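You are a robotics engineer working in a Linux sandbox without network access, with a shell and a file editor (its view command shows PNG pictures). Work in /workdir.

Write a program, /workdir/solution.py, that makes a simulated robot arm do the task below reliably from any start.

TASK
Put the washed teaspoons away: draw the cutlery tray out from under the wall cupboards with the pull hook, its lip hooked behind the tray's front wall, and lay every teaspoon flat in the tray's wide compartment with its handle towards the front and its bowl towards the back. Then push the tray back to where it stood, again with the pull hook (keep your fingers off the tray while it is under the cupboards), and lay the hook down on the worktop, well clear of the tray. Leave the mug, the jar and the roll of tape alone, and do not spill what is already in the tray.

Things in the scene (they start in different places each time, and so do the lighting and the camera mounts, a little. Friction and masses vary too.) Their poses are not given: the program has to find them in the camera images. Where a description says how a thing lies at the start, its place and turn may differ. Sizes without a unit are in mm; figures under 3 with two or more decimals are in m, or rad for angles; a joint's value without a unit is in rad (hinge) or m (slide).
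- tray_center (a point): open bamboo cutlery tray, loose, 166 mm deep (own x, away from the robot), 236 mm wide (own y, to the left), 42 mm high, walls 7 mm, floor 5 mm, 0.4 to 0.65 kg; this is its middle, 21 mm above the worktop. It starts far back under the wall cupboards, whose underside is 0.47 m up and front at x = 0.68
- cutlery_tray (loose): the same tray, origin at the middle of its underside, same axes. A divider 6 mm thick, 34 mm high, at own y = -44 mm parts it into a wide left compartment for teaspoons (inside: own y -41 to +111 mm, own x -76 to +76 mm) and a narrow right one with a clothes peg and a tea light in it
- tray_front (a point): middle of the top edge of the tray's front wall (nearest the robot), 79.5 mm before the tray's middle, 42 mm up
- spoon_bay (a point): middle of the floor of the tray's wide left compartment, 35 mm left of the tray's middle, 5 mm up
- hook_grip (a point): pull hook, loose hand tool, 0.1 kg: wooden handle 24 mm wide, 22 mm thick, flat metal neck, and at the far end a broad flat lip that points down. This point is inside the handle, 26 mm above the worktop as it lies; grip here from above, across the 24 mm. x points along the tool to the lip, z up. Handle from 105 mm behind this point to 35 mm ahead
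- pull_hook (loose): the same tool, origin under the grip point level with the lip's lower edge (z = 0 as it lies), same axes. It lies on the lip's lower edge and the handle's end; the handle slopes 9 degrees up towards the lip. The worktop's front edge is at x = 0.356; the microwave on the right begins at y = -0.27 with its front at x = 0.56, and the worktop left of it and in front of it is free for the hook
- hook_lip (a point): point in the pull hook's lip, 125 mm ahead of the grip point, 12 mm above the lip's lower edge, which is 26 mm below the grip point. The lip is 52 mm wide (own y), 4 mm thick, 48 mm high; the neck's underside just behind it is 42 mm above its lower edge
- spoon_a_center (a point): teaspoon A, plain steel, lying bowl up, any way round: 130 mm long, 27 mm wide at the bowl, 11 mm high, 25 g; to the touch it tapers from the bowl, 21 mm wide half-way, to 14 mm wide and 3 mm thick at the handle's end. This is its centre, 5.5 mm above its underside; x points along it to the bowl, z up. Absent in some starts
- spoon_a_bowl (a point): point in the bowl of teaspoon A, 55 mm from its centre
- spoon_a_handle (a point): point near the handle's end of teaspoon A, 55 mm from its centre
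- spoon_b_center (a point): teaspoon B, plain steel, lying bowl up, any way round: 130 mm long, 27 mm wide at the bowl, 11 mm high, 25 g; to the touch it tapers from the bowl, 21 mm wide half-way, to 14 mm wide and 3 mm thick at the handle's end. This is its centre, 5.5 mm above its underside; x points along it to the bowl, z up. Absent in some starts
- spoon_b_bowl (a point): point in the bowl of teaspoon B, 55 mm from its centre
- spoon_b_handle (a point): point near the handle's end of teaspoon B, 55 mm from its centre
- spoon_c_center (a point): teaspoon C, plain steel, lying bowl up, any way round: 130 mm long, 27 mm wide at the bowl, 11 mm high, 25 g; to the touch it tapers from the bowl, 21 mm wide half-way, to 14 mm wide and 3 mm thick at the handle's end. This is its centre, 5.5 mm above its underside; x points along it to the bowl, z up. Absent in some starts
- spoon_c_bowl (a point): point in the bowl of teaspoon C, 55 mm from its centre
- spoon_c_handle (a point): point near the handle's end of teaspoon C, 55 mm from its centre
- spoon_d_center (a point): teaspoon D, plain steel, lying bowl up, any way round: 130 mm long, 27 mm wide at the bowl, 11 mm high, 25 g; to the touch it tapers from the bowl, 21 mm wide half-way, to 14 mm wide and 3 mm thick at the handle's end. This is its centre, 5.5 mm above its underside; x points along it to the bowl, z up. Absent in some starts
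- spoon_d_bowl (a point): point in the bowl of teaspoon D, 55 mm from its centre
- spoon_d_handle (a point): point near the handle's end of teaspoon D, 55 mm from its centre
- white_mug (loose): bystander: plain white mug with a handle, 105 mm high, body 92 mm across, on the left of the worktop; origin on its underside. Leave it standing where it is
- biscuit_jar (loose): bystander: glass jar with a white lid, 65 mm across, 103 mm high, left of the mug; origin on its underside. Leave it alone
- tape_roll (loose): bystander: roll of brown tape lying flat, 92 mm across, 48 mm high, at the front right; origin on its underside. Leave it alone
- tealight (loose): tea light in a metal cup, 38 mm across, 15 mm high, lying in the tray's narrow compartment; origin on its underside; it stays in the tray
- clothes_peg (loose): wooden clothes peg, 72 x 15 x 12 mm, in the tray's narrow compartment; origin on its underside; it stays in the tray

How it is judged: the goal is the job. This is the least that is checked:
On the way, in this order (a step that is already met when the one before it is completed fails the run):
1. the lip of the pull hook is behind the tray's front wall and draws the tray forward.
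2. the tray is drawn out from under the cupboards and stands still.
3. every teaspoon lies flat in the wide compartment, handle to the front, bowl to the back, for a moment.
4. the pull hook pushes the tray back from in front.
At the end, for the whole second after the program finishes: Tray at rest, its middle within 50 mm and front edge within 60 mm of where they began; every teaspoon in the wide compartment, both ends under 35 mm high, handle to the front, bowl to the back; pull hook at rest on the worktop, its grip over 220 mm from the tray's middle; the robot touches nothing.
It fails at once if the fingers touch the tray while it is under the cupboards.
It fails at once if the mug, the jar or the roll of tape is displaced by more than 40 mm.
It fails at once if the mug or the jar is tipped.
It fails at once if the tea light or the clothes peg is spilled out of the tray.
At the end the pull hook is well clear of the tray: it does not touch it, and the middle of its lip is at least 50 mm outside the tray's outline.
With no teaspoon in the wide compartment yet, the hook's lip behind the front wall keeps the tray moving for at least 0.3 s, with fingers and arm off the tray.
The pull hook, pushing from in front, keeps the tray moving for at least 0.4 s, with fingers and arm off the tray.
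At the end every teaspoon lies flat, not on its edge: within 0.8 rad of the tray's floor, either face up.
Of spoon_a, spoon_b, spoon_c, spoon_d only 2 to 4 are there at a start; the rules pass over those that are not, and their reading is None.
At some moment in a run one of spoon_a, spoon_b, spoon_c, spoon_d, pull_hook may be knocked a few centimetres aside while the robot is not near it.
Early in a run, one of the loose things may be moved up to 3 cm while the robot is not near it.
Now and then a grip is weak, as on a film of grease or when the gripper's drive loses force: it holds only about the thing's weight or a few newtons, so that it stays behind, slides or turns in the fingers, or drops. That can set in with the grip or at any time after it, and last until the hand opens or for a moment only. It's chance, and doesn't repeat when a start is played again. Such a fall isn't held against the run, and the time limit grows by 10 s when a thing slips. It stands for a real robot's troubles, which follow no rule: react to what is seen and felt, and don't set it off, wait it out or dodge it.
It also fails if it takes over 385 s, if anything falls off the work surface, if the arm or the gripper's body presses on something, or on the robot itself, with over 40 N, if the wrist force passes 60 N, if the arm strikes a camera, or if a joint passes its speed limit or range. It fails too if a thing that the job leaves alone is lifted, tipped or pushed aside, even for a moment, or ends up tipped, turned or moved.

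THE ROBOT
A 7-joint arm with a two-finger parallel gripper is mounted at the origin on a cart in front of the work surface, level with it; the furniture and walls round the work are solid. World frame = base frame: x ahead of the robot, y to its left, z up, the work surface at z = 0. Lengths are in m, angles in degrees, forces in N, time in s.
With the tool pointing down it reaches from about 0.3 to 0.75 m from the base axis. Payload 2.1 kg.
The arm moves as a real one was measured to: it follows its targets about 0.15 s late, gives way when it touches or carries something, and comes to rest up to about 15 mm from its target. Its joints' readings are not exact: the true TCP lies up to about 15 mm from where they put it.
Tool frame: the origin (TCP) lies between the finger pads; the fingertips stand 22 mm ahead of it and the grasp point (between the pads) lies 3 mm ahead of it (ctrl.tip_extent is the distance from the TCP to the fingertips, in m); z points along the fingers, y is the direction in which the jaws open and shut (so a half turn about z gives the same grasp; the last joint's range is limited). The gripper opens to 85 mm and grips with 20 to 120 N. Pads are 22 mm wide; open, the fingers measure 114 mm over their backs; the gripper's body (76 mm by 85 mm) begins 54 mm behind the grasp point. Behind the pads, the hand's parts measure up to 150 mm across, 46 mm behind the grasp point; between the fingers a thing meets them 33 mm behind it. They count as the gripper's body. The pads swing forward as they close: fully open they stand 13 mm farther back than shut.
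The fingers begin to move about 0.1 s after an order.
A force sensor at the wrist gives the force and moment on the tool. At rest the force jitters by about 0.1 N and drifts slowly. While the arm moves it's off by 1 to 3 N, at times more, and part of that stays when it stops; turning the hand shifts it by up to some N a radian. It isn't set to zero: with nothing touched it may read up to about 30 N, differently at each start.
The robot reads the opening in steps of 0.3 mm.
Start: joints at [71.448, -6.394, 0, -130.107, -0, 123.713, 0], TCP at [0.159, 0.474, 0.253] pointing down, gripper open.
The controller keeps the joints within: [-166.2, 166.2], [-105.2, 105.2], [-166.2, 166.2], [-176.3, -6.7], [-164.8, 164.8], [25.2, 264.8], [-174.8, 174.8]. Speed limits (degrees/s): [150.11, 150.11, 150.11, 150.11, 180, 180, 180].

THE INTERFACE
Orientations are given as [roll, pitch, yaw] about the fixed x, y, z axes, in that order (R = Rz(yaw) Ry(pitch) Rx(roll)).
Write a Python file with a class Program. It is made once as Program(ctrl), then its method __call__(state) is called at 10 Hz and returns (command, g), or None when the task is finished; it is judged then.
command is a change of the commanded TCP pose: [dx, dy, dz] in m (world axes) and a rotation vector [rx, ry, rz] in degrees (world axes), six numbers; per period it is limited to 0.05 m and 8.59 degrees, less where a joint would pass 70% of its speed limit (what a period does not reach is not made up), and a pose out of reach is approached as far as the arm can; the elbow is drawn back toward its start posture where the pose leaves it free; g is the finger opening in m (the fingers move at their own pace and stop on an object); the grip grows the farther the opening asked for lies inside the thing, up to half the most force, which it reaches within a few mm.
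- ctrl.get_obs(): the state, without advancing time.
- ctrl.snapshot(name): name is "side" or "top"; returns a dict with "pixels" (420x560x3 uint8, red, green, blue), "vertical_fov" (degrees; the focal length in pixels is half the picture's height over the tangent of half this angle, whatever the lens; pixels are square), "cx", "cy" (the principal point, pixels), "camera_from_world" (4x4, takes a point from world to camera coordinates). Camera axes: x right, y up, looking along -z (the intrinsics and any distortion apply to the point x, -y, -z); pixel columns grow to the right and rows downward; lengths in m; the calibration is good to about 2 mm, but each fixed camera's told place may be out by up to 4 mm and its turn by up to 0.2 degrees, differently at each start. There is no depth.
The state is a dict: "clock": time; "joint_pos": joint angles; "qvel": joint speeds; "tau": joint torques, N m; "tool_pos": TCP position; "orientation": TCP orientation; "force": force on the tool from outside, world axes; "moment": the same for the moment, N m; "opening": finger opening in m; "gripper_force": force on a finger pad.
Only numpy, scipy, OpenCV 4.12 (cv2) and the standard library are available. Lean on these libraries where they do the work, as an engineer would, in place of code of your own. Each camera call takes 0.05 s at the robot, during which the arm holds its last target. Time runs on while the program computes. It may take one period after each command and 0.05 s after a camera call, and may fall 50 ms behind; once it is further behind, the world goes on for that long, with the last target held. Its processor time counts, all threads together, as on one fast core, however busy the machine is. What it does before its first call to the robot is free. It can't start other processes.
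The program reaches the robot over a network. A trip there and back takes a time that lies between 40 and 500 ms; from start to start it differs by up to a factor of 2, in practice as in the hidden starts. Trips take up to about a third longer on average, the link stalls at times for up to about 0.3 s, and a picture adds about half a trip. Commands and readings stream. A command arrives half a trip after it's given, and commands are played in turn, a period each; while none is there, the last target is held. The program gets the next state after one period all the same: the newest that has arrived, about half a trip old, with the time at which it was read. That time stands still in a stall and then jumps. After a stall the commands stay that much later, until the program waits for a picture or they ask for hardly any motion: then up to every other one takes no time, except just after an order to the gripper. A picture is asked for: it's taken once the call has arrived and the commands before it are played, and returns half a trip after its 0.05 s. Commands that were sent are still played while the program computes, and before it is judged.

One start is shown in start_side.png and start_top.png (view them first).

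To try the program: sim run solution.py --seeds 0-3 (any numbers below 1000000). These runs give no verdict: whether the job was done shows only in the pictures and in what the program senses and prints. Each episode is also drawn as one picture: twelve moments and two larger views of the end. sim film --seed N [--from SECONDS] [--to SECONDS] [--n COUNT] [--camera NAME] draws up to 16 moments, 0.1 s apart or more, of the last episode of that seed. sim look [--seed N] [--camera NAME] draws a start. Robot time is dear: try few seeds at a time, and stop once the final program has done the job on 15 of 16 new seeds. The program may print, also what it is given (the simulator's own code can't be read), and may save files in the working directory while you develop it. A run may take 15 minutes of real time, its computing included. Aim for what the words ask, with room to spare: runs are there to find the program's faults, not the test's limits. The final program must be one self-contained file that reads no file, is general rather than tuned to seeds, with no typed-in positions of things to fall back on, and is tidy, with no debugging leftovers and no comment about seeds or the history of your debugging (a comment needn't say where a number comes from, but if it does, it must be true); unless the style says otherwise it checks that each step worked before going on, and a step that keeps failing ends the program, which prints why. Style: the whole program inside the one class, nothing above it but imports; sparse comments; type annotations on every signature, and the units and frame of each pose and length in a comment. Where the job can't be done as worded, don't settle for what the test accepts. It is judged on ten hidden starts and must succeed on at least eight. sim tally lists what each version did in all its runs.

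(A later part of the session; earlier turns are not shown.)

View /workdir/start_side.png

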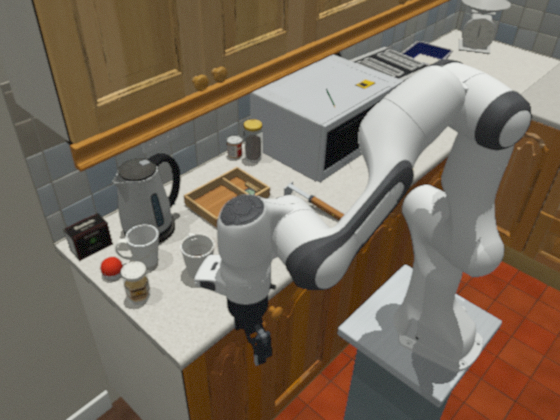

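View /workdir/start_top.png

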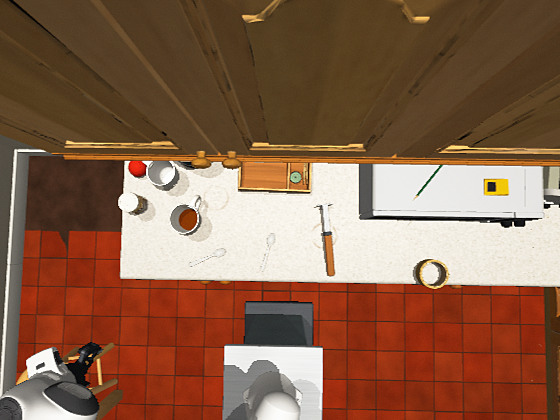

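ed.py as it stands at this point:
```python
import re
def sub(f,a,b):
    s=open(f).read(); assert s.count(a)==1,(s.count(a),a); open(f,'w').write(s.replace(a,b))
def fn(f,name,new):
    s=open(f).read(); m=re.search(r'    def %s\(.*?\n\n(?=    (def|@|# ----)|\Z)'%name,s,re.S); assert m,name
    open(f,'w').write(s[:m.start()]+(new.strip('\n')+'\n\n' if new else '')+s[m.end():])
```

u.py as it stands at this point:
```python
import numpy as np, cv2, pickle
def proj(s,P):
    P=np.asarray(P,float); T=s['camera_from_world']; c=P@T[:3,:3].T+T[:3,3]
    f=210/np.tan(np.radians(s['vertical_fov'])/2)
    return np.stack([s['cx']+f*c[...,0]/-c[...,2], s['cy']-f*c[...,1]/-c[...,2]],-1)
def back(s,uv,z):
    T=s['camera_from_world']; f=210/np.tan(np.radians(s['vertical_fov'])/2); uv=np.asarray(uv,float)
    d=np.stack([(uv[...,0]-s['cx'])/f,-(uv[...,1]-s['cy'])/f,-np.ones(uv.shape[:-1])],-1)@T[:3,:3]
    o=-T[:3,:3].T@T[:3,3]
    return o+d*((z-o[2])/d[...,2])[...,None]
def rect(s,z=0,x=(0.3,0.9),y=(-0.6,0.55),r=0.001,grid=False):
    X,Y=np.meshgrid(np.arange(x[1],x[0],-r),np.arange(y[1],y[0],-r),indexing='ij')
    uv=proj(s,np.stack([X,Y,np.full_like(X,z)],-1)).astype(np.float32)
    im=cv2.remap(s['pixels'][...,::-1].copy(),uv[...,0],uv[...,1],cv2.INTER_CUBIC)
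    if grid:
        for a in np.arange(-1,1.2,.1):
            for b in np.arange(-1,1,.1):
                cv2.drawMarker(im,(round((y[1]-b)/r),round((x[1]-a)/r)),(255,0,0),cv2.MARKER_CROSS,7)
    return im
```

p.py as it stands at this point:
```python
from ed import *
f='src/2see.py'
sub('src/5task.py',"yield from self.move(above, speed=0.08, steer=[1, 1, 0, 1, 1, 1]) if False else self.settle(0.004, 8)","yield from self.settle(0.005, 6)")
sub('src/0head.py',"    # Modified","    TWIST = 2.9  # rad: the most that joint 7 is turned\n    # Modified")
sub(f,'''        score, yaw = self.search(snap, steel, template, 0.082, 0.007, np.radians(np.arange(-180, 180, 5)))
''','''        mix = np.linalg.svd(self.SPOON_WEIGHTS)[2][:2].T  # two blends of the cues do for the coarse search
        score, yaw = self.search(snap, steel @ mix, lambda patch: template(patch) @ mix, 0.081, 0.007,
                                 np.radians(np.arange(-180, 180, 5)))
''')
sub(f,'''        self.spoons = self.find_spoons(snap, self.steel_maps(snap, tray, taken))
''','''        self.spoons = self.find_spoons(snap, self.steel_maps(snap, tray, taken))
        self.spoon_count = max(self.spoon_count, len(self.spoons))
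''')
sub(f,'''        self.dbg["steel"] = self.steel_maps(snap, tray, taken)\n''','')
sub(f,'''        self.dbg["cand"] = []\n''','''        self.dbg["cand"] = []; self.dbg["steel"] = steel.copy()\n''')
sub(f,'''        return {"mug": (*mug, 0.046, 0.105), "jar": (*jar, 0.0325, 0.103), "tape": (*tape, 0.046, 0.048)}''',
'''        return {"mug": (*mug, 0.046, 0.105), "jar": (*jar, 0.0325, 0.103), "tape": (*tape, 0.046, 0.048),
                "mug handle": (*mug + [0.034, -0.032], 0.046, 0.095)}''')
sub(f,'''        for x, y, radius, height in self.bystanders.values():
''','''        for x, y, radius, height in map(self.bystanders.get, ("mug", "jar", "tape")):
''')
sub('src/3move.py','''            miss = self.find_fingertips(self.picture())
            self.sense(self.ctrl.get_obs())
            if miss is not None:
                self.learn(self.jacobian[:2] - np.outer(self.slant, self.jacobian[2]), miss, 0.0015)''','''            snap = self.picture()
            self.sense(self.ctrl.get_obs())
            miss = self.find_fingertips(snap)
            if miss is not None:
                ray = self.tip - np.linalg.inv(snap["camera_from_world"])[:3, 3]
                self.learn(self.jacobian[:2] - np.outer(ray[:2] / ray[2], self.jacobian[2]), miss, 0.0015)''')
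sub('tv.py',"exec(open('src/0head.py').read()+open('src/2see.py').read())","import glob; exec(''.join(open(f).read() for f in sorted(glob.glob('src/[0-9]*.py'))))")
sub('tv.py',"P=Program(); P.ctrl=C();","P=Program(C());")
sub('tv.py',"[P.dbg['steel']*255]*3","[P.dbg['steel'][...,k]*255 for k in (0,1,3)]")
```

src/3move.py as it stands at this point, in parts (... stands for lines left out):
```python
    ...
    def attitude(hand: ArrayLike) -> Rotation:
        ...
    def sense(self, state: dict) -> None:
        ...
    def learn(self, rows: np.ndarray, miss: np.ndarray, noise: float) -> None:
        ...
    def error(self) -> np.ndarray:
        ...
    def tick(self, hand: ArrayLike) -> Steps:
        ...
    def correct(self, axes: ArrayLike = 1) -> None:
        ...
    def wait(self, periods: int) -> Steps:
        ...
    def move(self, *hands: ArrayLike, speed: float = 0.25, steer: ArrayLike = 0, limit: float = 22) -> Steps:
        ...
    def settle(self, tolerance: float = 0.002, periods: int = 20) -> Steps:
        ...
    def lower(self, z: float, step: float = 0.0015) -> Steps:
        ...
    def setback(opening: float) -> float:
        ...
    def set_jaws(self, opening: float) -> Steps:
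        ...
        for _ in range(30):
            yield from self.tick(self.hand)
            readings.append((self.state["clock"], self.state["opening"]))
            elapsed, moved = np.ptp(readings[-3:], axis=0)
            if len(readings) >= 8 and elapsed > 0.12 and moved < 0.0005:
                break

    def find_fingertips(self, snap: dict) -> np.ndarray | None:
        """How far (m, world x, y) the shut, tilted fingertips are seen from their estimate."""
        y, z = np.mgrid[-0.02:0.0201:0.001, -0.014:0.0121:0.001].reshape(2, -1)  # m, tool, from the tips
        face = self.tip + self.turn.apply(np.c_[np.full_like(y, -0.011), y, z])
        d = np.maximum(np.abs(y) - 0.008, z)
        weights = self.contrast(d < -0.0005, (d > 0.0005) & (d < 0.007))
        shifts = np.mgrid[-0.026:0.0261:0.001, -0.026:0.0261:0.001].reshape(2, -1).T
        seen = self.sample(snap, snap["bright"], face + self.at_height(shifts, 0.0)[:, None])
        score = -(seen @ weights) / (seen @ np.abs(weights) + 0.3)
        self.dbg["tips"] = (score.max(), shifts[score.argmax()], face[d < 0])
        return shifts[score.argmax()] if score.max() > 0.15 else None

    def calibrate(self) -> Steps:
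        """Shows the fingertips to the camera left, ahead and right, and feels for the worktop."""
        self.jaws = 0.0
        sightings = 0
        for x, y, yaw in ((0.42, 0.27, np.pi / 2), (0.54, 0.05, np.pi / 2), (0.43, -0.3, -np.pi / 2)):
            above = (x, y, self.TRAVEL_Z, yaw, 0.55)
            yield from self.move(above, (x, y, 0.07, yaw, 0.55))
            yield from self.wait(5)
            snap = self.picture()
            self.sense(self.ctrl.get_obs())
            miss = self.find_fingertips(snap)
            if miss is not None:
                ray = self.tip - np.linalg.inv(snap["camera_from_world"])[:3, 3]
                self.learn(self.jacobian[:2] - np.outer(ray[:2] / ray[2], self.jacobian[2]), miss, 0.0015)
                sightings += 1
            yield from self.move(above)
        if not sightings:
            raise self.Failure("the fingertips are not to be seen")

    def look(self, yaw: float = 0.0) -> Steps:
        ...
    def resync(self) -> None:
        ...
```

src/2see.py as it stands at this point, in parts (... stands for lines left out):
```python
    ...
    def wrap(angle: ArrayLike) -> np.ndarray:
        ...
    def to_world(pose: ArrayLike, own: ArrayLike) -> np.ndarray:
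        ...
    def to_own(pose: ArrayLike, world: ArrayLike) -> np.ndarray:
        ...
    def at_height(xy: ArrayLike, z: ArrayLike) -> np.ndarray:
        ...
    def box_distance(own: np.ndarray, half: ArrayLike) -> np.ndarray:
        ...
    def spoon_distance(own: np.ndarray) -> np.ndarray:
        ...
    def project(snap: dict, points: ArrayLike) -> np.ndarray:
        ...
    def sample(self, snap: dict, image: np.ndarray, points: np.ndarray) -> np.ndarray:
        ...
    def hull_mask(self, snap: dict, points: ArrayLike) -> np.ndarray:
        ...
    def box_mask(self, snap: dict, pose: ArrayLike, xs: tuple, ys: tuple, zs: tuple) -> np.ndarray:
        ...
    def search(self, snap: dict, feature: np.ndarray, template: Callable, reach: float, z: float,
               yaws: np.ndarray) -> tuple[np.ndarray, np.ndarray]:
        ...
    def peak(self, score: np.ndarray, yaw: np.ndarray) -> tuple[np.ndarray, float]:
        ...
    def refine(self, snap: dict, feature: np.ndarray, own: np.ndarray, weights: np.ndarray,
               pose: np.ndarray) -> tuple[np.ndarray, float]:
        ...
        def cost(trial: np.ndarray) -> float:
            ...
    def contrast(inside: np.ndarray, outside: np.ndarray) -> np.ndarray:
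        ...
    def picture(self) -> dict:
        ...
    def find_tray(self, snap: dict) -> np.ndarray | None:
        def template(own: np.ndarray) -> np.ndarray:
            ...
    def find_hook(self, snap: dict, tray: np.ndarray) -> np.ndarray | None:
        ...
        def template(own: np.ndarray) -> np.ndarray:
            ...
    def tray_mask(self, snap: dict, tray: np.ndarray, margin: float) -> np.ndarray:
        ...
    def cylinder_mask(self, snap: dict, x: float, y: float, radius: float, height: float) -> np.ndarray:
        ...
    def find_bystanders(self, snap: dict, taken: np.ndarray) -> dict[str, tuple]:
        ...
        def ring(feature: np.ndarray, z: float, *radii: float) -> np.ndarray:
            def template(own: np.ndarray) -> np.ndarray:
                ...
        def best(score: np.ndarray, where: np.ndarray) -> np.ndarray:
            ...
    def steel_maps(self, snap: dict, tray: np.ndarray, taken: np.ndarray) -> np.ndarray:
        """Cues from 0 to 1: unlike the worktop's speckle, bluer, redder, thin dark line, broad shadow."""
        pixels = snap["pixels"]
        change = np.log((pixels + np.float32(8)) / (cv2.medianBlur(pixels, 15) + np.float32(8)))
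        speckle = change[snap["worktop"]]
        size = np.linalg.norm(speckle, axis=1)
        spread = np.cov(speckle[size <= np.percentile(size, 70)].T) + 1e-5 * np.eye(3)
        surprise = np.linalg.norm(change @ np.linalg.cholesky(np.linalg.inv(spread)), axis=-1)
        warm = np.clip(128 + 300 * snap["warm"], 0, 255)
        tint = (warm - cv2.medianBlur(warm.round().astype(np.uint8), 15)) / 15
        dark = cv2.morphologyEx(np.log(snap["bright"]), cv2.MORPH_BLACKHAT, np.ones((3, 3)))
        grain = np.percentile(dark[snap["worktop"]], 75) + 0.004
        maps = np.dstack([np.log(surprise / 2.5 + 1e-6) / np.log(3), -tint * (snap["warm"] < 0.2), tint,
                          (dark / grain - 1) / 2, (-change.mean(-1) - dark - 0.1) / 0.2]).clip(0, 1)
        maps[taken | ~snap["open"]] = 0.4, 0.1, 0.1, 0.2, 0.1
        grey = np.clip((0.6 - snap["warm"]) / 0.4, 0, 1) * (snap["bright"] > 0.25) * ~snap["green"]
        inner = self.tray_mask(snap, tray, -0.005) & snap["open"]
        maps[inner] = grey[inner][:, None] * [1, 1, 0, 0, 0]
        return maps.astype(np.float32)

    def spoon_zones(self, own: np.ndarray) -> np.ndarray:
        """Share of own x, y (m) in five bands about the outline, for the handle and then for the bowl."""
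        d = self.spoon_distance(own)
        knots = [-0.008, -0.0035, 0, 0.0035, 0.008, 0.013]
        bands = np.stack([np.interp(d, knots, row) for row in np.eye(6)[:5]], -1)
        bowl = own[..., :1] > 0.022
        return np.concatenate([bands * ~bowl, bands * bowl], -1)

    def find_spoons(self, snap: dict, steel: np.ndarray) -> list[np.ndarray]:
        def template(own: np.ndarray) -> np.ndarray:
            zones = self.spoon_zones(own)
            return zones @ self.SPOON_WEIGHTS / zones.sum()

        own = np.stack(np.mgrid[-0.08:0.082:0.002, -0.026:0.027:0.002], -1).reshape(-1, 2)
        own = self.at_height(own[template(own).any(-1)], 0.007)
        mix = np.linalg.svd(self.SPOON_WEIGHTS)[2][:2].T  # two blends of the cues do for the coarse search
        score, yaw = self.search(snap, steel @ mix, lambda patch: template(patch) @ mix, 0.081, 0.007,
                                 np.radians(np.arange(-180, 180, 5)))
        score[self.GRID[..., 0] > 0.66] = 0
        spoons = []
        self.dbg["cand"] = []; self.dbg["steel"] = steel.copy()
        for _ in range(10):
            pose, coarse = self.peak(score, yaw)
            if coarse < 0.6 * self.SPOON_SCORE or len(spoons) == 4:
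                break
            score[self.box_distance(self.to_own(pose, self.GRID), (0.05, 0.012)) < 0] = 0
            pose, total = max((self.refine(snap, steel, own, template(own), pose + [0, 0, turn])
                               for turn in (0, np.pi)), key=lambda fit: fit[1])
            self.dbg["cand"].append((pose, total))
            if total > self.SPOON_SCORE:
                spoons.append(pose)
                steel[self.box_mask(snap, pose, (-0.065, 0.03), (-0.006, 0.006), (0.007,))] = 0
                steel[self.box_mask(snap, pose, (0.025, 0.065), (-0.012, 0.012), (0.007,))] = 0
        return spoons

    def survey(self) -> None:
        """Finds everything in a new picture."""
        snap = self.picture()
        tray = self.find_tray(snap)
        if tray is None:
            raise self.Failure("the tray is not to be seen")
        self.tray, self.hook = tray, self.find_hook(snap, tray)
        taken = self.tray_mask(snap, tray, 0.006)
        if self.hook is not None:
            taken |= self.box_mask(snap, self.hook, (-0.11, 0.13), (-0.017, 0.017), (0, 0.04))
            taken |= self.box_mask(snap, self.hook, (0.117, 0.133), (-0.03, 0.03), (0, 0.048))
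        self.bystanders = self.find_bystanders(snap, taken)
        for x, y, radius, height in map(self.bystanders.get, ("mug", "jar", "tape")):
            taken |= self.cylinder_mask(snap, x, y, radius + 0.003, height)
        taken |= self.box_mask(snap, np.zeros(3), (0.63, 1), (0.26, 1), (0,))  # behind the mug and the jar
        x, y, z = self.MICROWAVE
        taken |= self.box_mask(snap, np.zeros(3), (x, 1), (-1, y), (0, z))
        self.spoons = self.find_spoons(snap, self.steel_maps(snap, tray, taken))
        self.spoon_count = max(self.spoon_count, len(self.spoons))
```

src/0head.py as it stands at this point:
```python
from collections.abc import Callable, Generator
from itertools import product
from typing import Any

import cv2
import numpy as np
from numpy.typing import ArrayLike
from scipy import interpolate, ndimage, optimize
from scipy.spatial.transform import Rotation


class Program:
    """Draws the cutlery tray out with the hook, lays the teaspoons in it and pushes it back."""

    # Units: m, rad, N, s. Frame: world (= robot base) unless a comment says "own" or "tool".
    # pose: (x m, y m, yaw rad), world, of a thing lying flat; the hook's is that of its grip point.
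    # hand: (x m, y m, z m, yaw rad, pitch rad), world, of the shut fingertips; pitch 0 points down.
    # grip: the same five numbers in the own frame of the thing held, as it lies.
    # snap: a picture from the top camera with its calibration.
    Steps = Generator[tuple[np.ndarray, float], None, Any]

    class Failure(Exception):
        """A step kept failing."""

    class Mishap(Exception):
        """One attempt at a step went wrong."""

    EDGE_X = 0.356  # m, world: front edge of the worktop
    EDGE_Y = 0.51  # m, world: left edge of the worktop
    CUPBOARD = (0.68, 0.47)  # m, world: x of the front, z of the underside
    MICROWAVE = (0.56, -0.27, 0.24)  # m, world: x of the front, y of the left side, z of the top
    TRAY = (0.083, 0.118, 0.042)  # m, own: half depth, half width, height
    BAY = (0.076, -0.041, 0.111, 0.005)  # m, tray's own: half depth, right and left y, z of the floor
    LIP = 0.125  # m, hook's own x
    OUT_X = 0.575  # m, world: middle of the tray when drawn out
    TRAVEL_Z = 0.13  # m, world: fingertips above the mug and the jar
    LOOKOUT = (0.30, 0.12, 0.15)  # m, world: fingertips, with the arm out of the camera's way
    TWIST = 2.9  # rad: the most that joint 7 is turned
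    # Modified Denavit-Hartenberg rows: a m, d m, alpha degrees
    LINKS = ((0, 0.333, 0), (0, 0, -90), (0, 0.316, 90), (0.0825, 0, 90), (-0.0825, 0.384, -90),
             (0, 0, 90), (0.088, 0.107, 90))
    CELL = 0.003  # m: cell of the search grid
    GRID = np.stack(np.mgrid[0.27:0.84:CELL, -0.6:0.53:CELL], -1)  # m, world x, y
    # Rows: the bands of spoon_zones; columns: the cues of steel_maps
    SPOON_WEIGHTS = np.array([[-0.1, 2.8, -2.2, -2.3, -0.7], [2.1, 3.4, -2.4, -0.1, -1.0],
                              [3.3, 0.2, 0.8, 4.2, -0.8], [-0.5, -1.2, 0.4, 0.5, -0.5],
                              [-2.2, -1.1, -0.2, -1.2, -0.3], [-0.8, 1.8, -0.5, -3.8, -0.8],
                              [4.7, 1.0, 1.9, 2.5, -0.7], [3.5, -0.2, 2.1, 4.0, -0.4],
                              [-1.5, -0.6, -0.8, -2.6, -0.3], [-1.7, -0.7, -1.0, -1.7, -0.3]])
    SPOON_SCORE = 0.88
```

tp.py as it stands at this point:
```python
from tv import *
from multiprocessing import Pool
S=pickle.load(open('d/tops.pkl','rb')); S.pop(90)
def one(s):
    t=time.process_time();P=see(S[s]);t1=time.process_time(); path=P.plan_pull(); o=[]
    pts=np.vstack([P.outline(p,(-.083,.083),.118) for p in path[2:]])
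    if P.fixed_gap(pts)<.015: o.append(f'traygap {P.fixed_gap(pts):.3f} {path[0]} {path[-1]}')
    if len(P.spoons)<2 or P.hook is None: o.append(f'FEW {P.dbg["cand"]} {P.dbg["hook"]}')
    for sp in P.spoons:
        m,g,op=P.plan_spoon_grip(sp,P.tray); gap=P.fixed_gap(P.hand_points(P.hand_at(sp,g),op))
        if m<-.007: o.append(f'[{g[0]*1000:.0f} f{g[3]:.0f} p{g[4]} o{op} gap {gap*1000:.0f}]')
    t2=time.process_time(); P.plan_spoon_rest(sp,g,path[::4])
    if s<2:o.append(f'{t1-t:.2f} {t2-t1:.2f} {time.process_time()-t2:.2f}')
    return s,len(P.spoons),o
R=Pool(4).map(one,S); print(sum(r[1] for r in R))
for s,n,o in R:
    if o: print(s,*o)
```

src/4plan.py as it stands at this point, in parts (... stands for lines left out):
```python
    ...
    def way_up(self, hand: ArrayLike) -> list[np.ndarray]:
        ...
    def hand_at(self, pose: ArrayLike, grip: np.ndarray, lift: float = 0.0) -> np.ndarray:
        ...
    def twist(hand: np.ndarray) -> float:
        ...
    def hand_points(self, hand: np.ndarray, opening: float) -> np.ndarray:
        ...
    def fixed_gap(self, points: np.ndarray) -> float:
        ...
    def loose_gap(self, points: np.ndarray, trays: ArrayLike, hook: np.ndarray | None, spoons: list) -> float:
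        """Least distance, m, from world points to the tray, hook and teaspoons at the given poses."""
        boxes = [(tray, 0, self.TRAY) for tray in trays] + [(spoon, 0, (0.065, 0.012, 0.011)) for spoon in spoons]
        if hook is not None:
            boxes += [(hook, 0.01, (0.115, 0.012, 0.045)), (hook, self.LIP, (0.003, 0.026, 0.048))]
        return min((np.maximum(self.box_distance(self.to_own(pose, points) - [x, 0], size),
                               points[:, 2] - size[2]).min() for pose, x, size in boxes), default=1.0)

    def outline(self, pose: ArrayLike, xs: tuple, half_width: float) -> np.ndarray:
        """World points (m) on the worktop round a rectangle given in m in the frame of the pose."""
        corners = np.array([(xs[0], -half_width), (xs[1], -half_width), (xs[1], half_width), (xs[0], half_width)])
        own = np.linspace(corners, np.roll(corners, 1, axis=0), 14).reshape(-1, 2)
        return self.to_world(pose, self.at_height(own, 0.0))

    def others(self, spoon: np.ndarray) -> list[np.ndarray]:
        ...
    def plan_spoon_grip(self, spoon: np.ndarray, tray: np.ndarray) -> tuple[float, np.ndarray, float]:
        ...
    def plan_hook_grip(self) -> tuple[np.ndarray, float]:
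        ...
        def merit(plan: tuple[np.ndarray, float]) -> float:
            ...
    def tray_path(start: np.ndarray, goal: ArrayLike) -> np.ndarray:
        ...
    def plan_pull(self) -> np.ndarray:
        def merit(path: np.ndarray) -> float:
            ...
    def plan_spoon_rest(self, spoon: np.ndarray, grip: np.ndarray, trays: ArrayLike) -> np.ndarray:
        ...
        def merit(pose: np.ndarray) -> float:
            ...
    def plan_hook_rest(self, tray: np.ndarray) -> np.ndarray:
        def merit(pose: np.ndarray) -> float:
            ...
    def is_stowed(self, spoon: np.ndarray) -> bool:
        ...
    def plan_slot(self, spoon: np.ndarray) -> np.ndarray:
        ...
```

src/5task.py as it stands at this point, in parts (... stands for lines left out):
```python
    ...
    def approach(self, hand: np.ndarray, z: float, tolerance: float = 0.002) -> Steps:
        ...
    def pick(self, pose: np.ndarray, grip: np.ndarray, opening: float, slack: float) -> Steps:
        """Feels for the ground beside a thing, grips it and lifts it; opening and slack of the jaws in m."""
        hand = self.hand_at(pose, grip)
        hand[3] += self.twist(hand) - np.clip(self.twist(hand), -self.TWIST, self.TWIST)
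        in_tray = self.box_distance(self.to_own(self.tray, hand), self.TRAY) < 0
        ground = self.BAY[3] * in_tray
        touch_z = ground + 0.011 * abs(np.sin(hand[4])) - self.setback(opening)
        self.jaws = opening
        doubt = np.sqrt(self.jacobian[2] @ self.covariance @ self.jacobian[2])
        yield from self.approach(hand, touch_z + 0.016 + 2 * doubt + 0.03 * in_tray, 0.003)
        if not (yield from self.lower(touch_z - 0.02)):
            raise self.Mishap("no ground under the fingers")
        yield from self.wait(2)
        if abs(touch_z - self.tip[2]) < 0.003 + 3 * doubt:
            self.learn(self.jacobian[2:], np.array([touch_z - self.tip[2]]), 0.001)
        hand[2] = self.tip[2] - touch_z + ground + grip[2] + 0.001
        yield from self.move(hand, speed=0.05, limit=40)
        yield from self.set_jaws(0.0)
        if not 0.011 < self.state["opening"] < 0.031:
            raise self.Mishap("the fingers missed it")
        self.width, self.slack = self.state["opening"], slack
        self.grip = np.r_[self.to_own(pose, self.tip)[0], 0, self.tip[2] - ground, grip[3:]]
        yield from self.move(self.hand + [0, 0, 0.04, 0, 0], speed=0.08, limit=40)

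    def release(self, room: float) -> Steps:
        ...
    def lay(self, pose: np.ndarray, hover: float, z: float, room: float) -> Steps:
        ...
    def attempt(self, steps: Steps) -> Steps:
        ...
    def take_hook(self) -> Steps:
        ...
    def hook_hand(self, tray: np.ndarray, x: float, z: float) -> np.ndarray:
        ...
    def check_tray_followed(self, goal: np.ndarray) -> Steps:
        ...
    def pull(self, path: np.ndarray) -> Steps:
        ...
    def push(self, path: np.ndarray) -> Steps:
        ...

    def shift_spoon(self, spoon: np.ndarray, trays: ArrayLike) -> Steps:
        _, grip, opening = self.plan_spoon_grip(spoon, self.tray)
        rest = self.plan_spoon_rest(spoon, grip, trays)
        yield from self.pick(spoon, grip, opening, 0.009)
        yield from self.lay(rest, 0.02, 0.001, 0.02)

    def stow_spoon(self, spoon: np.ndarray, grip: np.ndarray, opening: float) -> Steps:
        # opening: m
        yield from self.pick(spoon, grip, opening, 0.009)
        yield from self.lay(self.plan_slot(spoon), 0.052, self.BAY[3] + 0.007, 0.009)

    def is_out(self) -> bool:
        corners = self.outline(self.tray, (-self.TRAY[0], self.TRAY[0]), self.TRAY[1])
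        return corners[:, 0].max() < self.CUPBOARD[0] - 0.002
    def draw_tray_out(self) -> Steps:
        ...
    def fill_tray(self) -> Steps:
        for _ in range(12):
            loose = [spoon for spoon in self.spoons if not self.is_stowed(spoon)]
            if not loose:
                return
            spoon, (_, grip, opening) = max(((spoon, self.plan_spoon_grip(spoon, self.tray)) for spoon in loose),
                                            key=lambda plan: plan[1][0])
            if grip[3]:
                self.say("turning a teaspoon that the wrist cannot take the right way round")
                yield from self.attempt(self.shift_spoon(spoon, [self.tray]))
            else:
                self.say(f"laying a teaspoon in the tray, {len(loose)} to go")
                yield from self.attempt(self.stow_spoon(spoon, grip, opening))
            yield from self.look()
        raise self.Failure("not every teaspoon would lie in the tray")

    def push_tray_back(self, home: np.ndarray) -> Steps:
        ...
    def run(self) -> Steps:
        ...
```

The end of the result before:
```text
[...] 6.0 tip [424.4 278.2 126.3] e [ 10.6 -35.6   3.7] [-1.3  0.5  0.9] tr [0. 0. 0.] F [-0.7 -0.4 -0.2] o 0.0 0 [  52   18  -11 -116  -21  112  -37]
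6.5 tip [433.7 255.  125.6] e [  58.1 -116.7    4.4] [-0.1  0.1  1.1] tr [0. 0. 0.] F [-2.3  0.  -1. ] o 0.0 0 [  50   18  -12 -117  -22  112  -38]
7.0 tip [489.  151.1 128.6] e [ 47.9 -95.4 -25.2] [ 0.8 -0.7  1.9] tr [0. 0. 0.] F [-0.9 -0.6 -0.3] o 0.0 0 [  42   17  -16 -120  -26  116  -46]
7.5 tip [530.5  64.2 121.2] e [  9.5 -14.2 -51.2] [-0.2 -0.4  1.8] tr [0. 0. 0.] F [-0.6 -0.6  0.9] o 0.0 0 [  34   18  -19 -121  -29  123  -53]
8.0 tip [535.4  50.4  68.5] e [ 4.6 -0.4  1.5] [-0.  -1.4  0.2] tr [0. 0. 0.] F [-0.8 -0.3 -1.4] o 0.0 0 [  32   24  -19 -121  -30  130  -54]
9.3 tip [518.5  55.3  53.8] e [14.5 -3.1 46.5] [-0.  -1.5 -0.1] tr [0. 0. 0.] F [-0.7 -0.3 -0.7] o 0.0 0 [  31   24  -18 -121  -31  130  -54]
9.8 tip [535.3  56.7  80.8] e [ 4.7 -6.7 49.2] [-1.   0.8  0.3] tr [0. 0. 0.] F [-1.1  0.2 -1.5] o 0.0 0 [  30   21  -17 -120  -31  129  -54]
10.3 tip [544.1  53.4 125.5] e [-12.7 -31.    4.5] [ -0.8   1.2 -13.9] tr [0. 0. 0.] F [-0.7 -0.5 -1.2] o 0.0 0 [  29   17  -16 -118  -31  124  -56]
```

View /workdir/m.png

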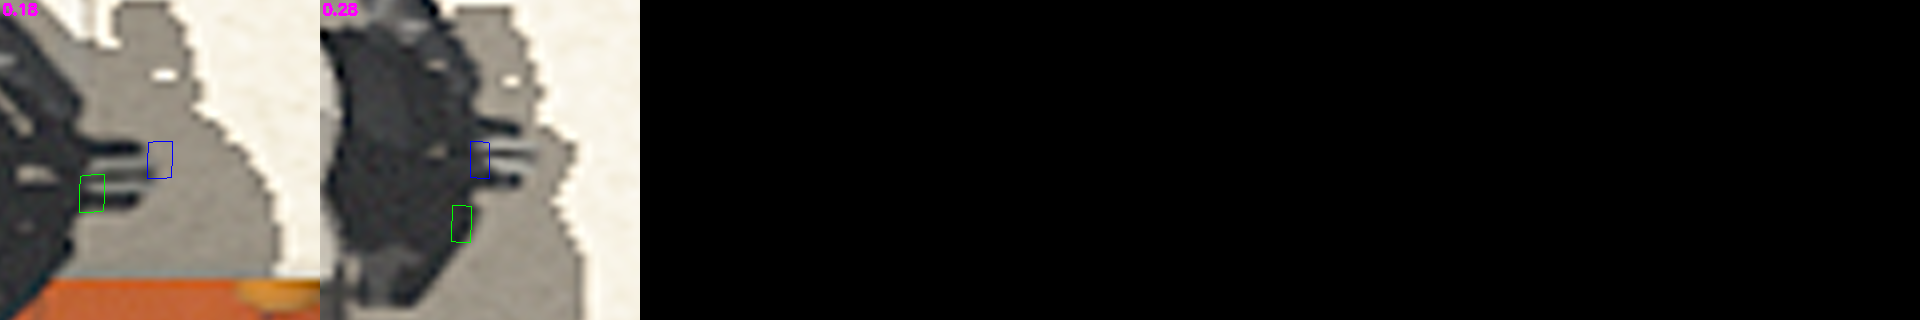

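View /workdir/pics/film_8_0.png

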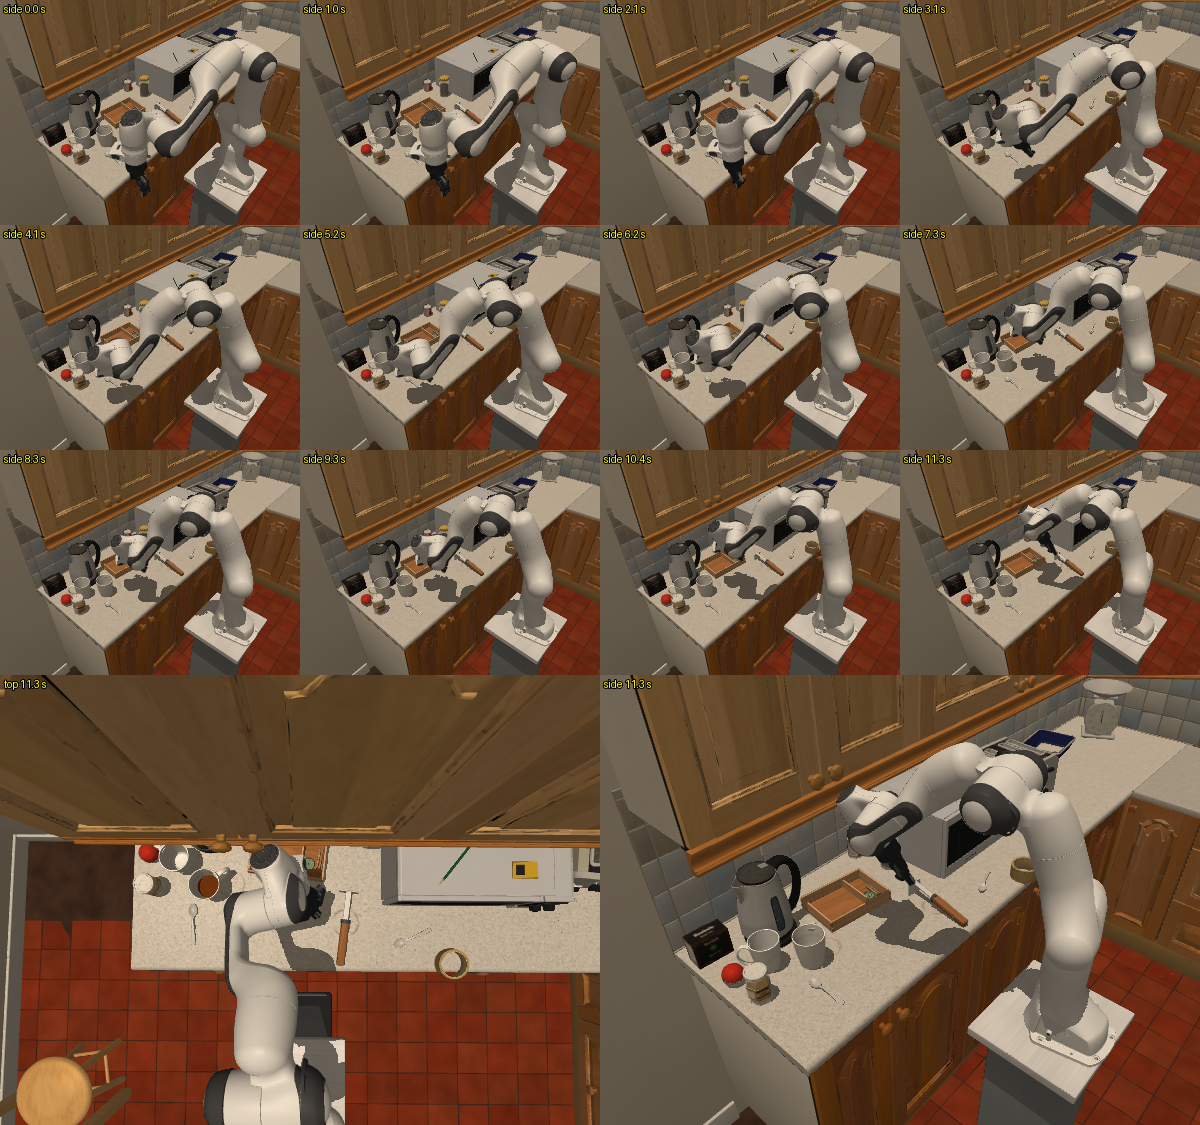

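```bash
cd /workdir; cat > p.py <<'E'
from ed import *
f='src/3move.py'
fn(f,'find_fingertips','''
    def find_fingertips(self, snap: dict) -> np.ndarray | None:
        """How far (m, world x, y) the shut fingers, two dark prongs beside light pads, are from their estimate."""
        y, z = np.mgrid[-0.02:0.0201:0.001, -0.036:0.001:0.002].reshape(2, -1)  # m, tool, from the tips
        face = self.tip + self.turn.apply(np.c_[np.full_like(y, -0.011), y, z])
        d = np.maximum(np.abs(np.abs(y) - 0.0105) - 0.003, z + 0.013)
        weights = self.contrast(d < 0, d > 0) + self.contrast(d < 0, (d > 0) & (d == z + 0.013))
        shifts = np.mgrid[-0.026:0.0261:0.001, -0.026:0.0261:0.001].reshape(2, -1).T
        shade = np.log(snap["bright"].clip(0.06, 0.35))
        score = -self.sample(snap, shade, face + self.at_height(shifts, 0.0)[:, None]) @ weights
        self.dbg["tips"] = (score.max(), shifts[score.argmax()], face[d < 0])
        return shifts[score.argmax()] if score.max() > 0.6 else None
''')
sub(f,'''        for x, y, yaw in ((0.42, 0.27, np.pi / 2), (0.54, 0.05, np.pi / 2), (0.43, -0.3, -np.pi / 2)):
            above = (x, y, self.TRAVEL_Z, yaw, 0.55)
            yield from self.move(above, (x, y, 0.07, yaw, 0.55))
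''','''        for x, y, pitch in ((0.41, 0.28, 0.5), (0.52, 0.05, 0.6), (0.43, -0.28, -0.5)):  # m, world; rad
            yield from self.move((x, y, 0.11, np.pi / 2, pitch))
''')
sub(f,"            yield from self.move(above)\n","")
sub(f,", and feels for the worktop","")
f='src/2see.py'
sub(f,''',
                "mug handle": (*mug + [0.034, -0.032], 0.046, 0.095)}''','}')
sub(f,'map(self.bystanders.get, ("mug", "jar", "tape"))','self.bystanders.values()')
sub(f,'''        self.spoons = self.find_spoons(snap, self.steel_maps(snap, tray, taken))
''','''        steel = self.steel_maps(snap, tray, taken)
        self.bystanders["mug handle"] = self.find_mug_handle(snap, steel)
        steel[self.box_mask(snap, np.zeros(3), (0.63, 1), (0.26, 1), (0,))] = self.NO_CUE  # behind mug and jar
        self.spoons = self.find_spoons(snap, steel)
''')
sub(f,'''        taken |= self.box_mask(snap, np.zeros(3), (0.63, 1), (0.26, 1), (0,))  # behind the mug and the jar\n''','')
sub(f,"= 0.4, 0.1, 0.1, 0.2, 0.1","= self.NO_CUE")
sub('src/0head.py',"    SPOON_SCORE","    NO_CUE = (0.4, 0.1, 0.1, 0.2, 0.1)  # stands in where the worktop is hidden\n    SPOON_SCORE")
sub(f,"    def find_spoons(",'''    def find_mug_handle(self, snap: dict, steel: np.ndarray) -> tuple:
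        """A cylinder (m, world) round the mug's handle, which from above looks like a teaspoon's."""
        mug = self.bystanders["mug"][:2]
        own = np.stack(np.mgrid[0.052:0.09:0.002, -0.018:0.019:0.002], -1)  # m, x outwards
        weights = self.spoon_zones([0.013, 0] - own) @ self.SPOON_WEIGHTS
        yaw = max(np.radians(np.arange(-110, 31, 3)), key=lambda yaw: np.vdot(
            weights, self.sample(snap, steel, self.to_world((*mug, yaw), self.at_height(own, 0.085)))))
        return *self.to_world((*mug, yaw), (0.06, 0)), 0.022, 0.095

    def find_spoons(''')
f='src/4plan.py'
fn(f,'plan_spoon_grip','''
    def plan_spoon_grip(self, spoon: np.ndarray) -> tuple[float, np.ndarray, np.ndarray, float]:
        """Cost, the pose into which the closing jaws will slide the teaspoon, grip, and opening in m."""
        options = []
        for flip, along, pitch, across, skew, play in product(
                (0, np.pi), (0.005, -0.005, 0.015, 0.028, -0.015, -0.025, -0.035), (0, 0.2, -0.2),
                (0, 0.012, -0.012, 0.024, -0.024), (0, 0.3, -0.3, 0.6, -0.6), (0.0145, 0.008)):
            opening = 2 * (abs(across) + 0.0105 / np.cos(skew) + 0.011 * abs(np.tan(skew)) + play)
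            cost = (0.025 * bool(flip) + 0.2 * abs(along - 0.005) + 0.05 * abs(pitch) + 0.3 * abs(across)
                    + 0.015 * abs(skew) + 0.6 * (0.0145 - play))
            if opening < 0.0855:
                options.append((cost, flip, along, pitch, across, skew, opening))
        best = (np.inf,)
        for cost, flip, along, pitch, across, skew, opening in sorted(options):
            if cost >= best[0]:
                break
            pivot = np.r_[self.to_world(spoon, (along, 0)), spoon[2] + skew]
            pose = np.r_[self.to_world(pivot, (-along, across)), pivot[2]]
            grip = np.array([along, 0, 0.011 * abs(np.sin(pitch)), flip, pitch])
            hand = self.hand_at(pose, grip)
            if abs(self.twist(hand)) > self.TWIST:
                continue
            points, body = self.hand_points(hand, opening), self.outline(pose, (-0.065, 0.065), 0.012)
            cost += 3 * max(0.016 - self.fixed_gap(points), 0)
            cost += 1.5 * max(0.007 - self.loose_gap(points, [self.tray], self.hook, self.others(spoon)), 0)
            if across or skew:
                cost += 3 * max(0.012 - self.fixed_gap(body), 0)
                cost += 1.5 * max(0.003 - self.loose_gap(body, [self.tray], self.hook, self.others(spoon)), 0)
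            if cost < best[0]:
                best = cost, pose, grip, opening
        return best
''')
sub(f,'''        boxes = [(tray, 0, self.TRAY) for tray in trays] + [(spoon, 0, (0.065, 0.012, 0.011)) for spoon in spoons]
        if hook is not None:
            boxes += [(hook, 0.01, (0.115, 0.012, 0.045)), (hook, self.LIP, (0.003, 0.026, 0.048))]
        return min((np.maximum(self.box_distance(self.to_own(pose, points) - [x, 0], size),
                               points[:, 2] - size[2]).min() for pose, x, size in boxes), default=1.0)
''','''        boxes = [(tray, 0, self.TRAY) for tray in trays] + [(spoon, 0, (0.065, 0.012, 0.011)) for spoon in spoons]
        if hook is not None:
            boxes += [(hook, 0.01, (0.115, 0.012, 0.045)), (hook, self.LIP, (0.003, 0.026, 0.048))]
        return min((np.maximum(self.box_distance(self.to_own(pose, points) - [x, 0], size),
                               points[:, 2] - size[2]).min() for pose, x, size in boxes), default=1.0)

    def wall_gap(self, points: np.ndarray) -> float:
        """Least distance, m, from world points to the tray, leaving out its wide compartment."""
        depth, right, left, _ = self.BAY
        own = self.to_own(self.tray, points)
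        bay = self.box_distance(own - [0, (right + left) / 2], (depth, (left - right) / 2))
        return np.max([self.box_distance(own, self.TRAY), -bay, points[:, 2] - self.TRAY[2]], axis=0).min()
''')
sub(f,"            cost += 1.5 * max(0.007 - self.loose_gap(points, [self.tray], self.hook, self.others(spoon)), 0)\n","            cost += 1.5 * max(0.007 - self.loose_gap(points, [], self.hook, self.others(spoon)), 0)\n            cost += 3 * max(0.007 - self.wall_gap(points), 0)\n")
f='src/5task.py'
sub(f,"        hand[3] += self.twist(hand) - np.clip(self.twist(hand), -self.TWIST, self.TWIST)\n","")
sub(f,'''        _, grip, opening = self.plan_spoon_grip(spoon, self.tray)
        rest = self.plan_spoon_rest(spoon, grip, trays)
        yield from self.pick(spoon, grip''','''        _, pose, grip, opening = self.plan_spoon_grip(spoon)
        rest = self.plan_spoon_rest(spoon, grip, trays)
        yield from self.pick(pose, grip''')
sub(f,'''spoon: np.ndarray, grip: np.ndarray, opening: float) -> Steps:
        # opening: m
        yield from self.pick(spoon,''','''spoon: np.ndarray, pose: np.ndarray, grip: np.ndarray, opening: float) -> Steps:
        # opening: m
        yield from self.pick(pose,''')
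sub(f,'''spoon, (_, grip, opening) = max(((spoon, self.plan_spoon_grip(spoon, self.tray)) for spoon in loose),
                                            key=lambda plan: plan[1][0])''','''spoon, _, pose, grip, opening = min(((spoon, *self.plan_spoon_grip(spoon)) for spoon in loose),
                                                key=lambda plan: plan[1])''')
sub(f,"self.stow_spoon(spoon, grip","self.stow_spoon(spoon, pose, grip")
sub('tp.py',"m,g,op=P.plan_spoon_grip(sp,P.tray); gap=P.fixed_gap(P.hand_points(P.hand_at(sp,g),op))","m,ps,g,op=P.plan_spoon_grip(sp); gap=P.fixed_gap(P.hand_points(P.hand_at(ps,g),op))")
sub('tp.py',"if m<-.007: o.append(f'[","if m>.014: o.append(f'[sk{ps[2]-sp[2]:.1f} ")
sub('tp.py',"o{op}","o{op:.3f}")
sub('tp.py',"return s,len(P.spoons),o","m=P.bystanders['mug'];return s,draw(P,S[s],.0016,(m[0]-.08,m[0]+.14),(m[1]-.1,m[1]+.12))[:135,:135],o")
sub('tp.py',"print(sum(r[1] for r in R))","sheet([r[1] for r in R],13)")
E
python3 p.py; OMP_NUM_THREADS=1 python3 tp.py
python3 -c "
from u import *
t,d=pickle.load(open('d/s0.pkl','rb'))
im=cv2.resize(d['pixels'][60:200,40:300,::-1],None,fx=5,fy=5,interpolation=cv2.INTER_CUBIC)
for z in (.41,.44,.47):
    x=.4936+(.755-.4936)*(1.369-z)/1.369; print(x,z)
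    p=((proj(d,[[x,.3,z],[x,.2,z]])-[40,60]+.5)*5).astype(int); cv2.line(im,p[0],p[1],(0,255,0),1)
cv2.imwrite('m2.png',im)"
```

View /workdir/m.png

View /workdir/m2.png

```text
0 1.37 0.07 0.11
1 1.14 0.08 0.14
8 [sk0.3 -35 f0 p0.0 o0.082 gap 16]
12 [sk-0.6 5 f0 p0.0 o0.080 gap 14]
16 [sk0.3 -35 f0 p-0.2 o0.082 gap 14]
19 [sk0.0 28 f0 p0.0 o0.085 gap 17]
29 [sk0.3 -35 f0 p-0.2 o0.058 gap 20]
42 [sk0.6 28 f0 p0.0 o0.080 gap 16]
43 [sk-0.3 -35 f0 p0.0 o0.082 gap 16]
50 [sk0.0 28 f0 p0.2 o0.050 gap 16]
52 [sk0.0 28 f0 p0.2 o0.050 gap 14]
59 [sk0.0 28 f0 p0.2 o0.050 gap 18]
61 [sk0.0 28 f0 p0.0 o0.085 gap 18]
71 [sk-0.3 28 f0 p0.0 o0.045 gap 15]
75 [sk-0.3 -25 f0 p0.0 o0.082 gap 18]
76 [sk0.0 -35 f0 p0.0 o0.085 gap 13]
77 [sk0.0 -25 f0 p0.0 o0.085 gap 2]
83 [sk-0.3 28 f0 p0.2 o0.082 gap 23]
89 [sk-0.3 28 f0 p0.0 o0.058 gap 11]
94 [sk0.6 -15 f0 p0.0 o0.080 gap 17]
98 traygap -0.013 [ 0.79  0.01 -0.05] [ 0.56 -0.03  0.2 ] [sk0.0 28 f0 p0.2 o0.085 gap 16]
114 [sk0.0 -35 f0 p-0.2 o0.085 gap 6]
0.6767136596055515 0.41
0.6709853907962016 0.44
0.6652571219868517 0.47
```

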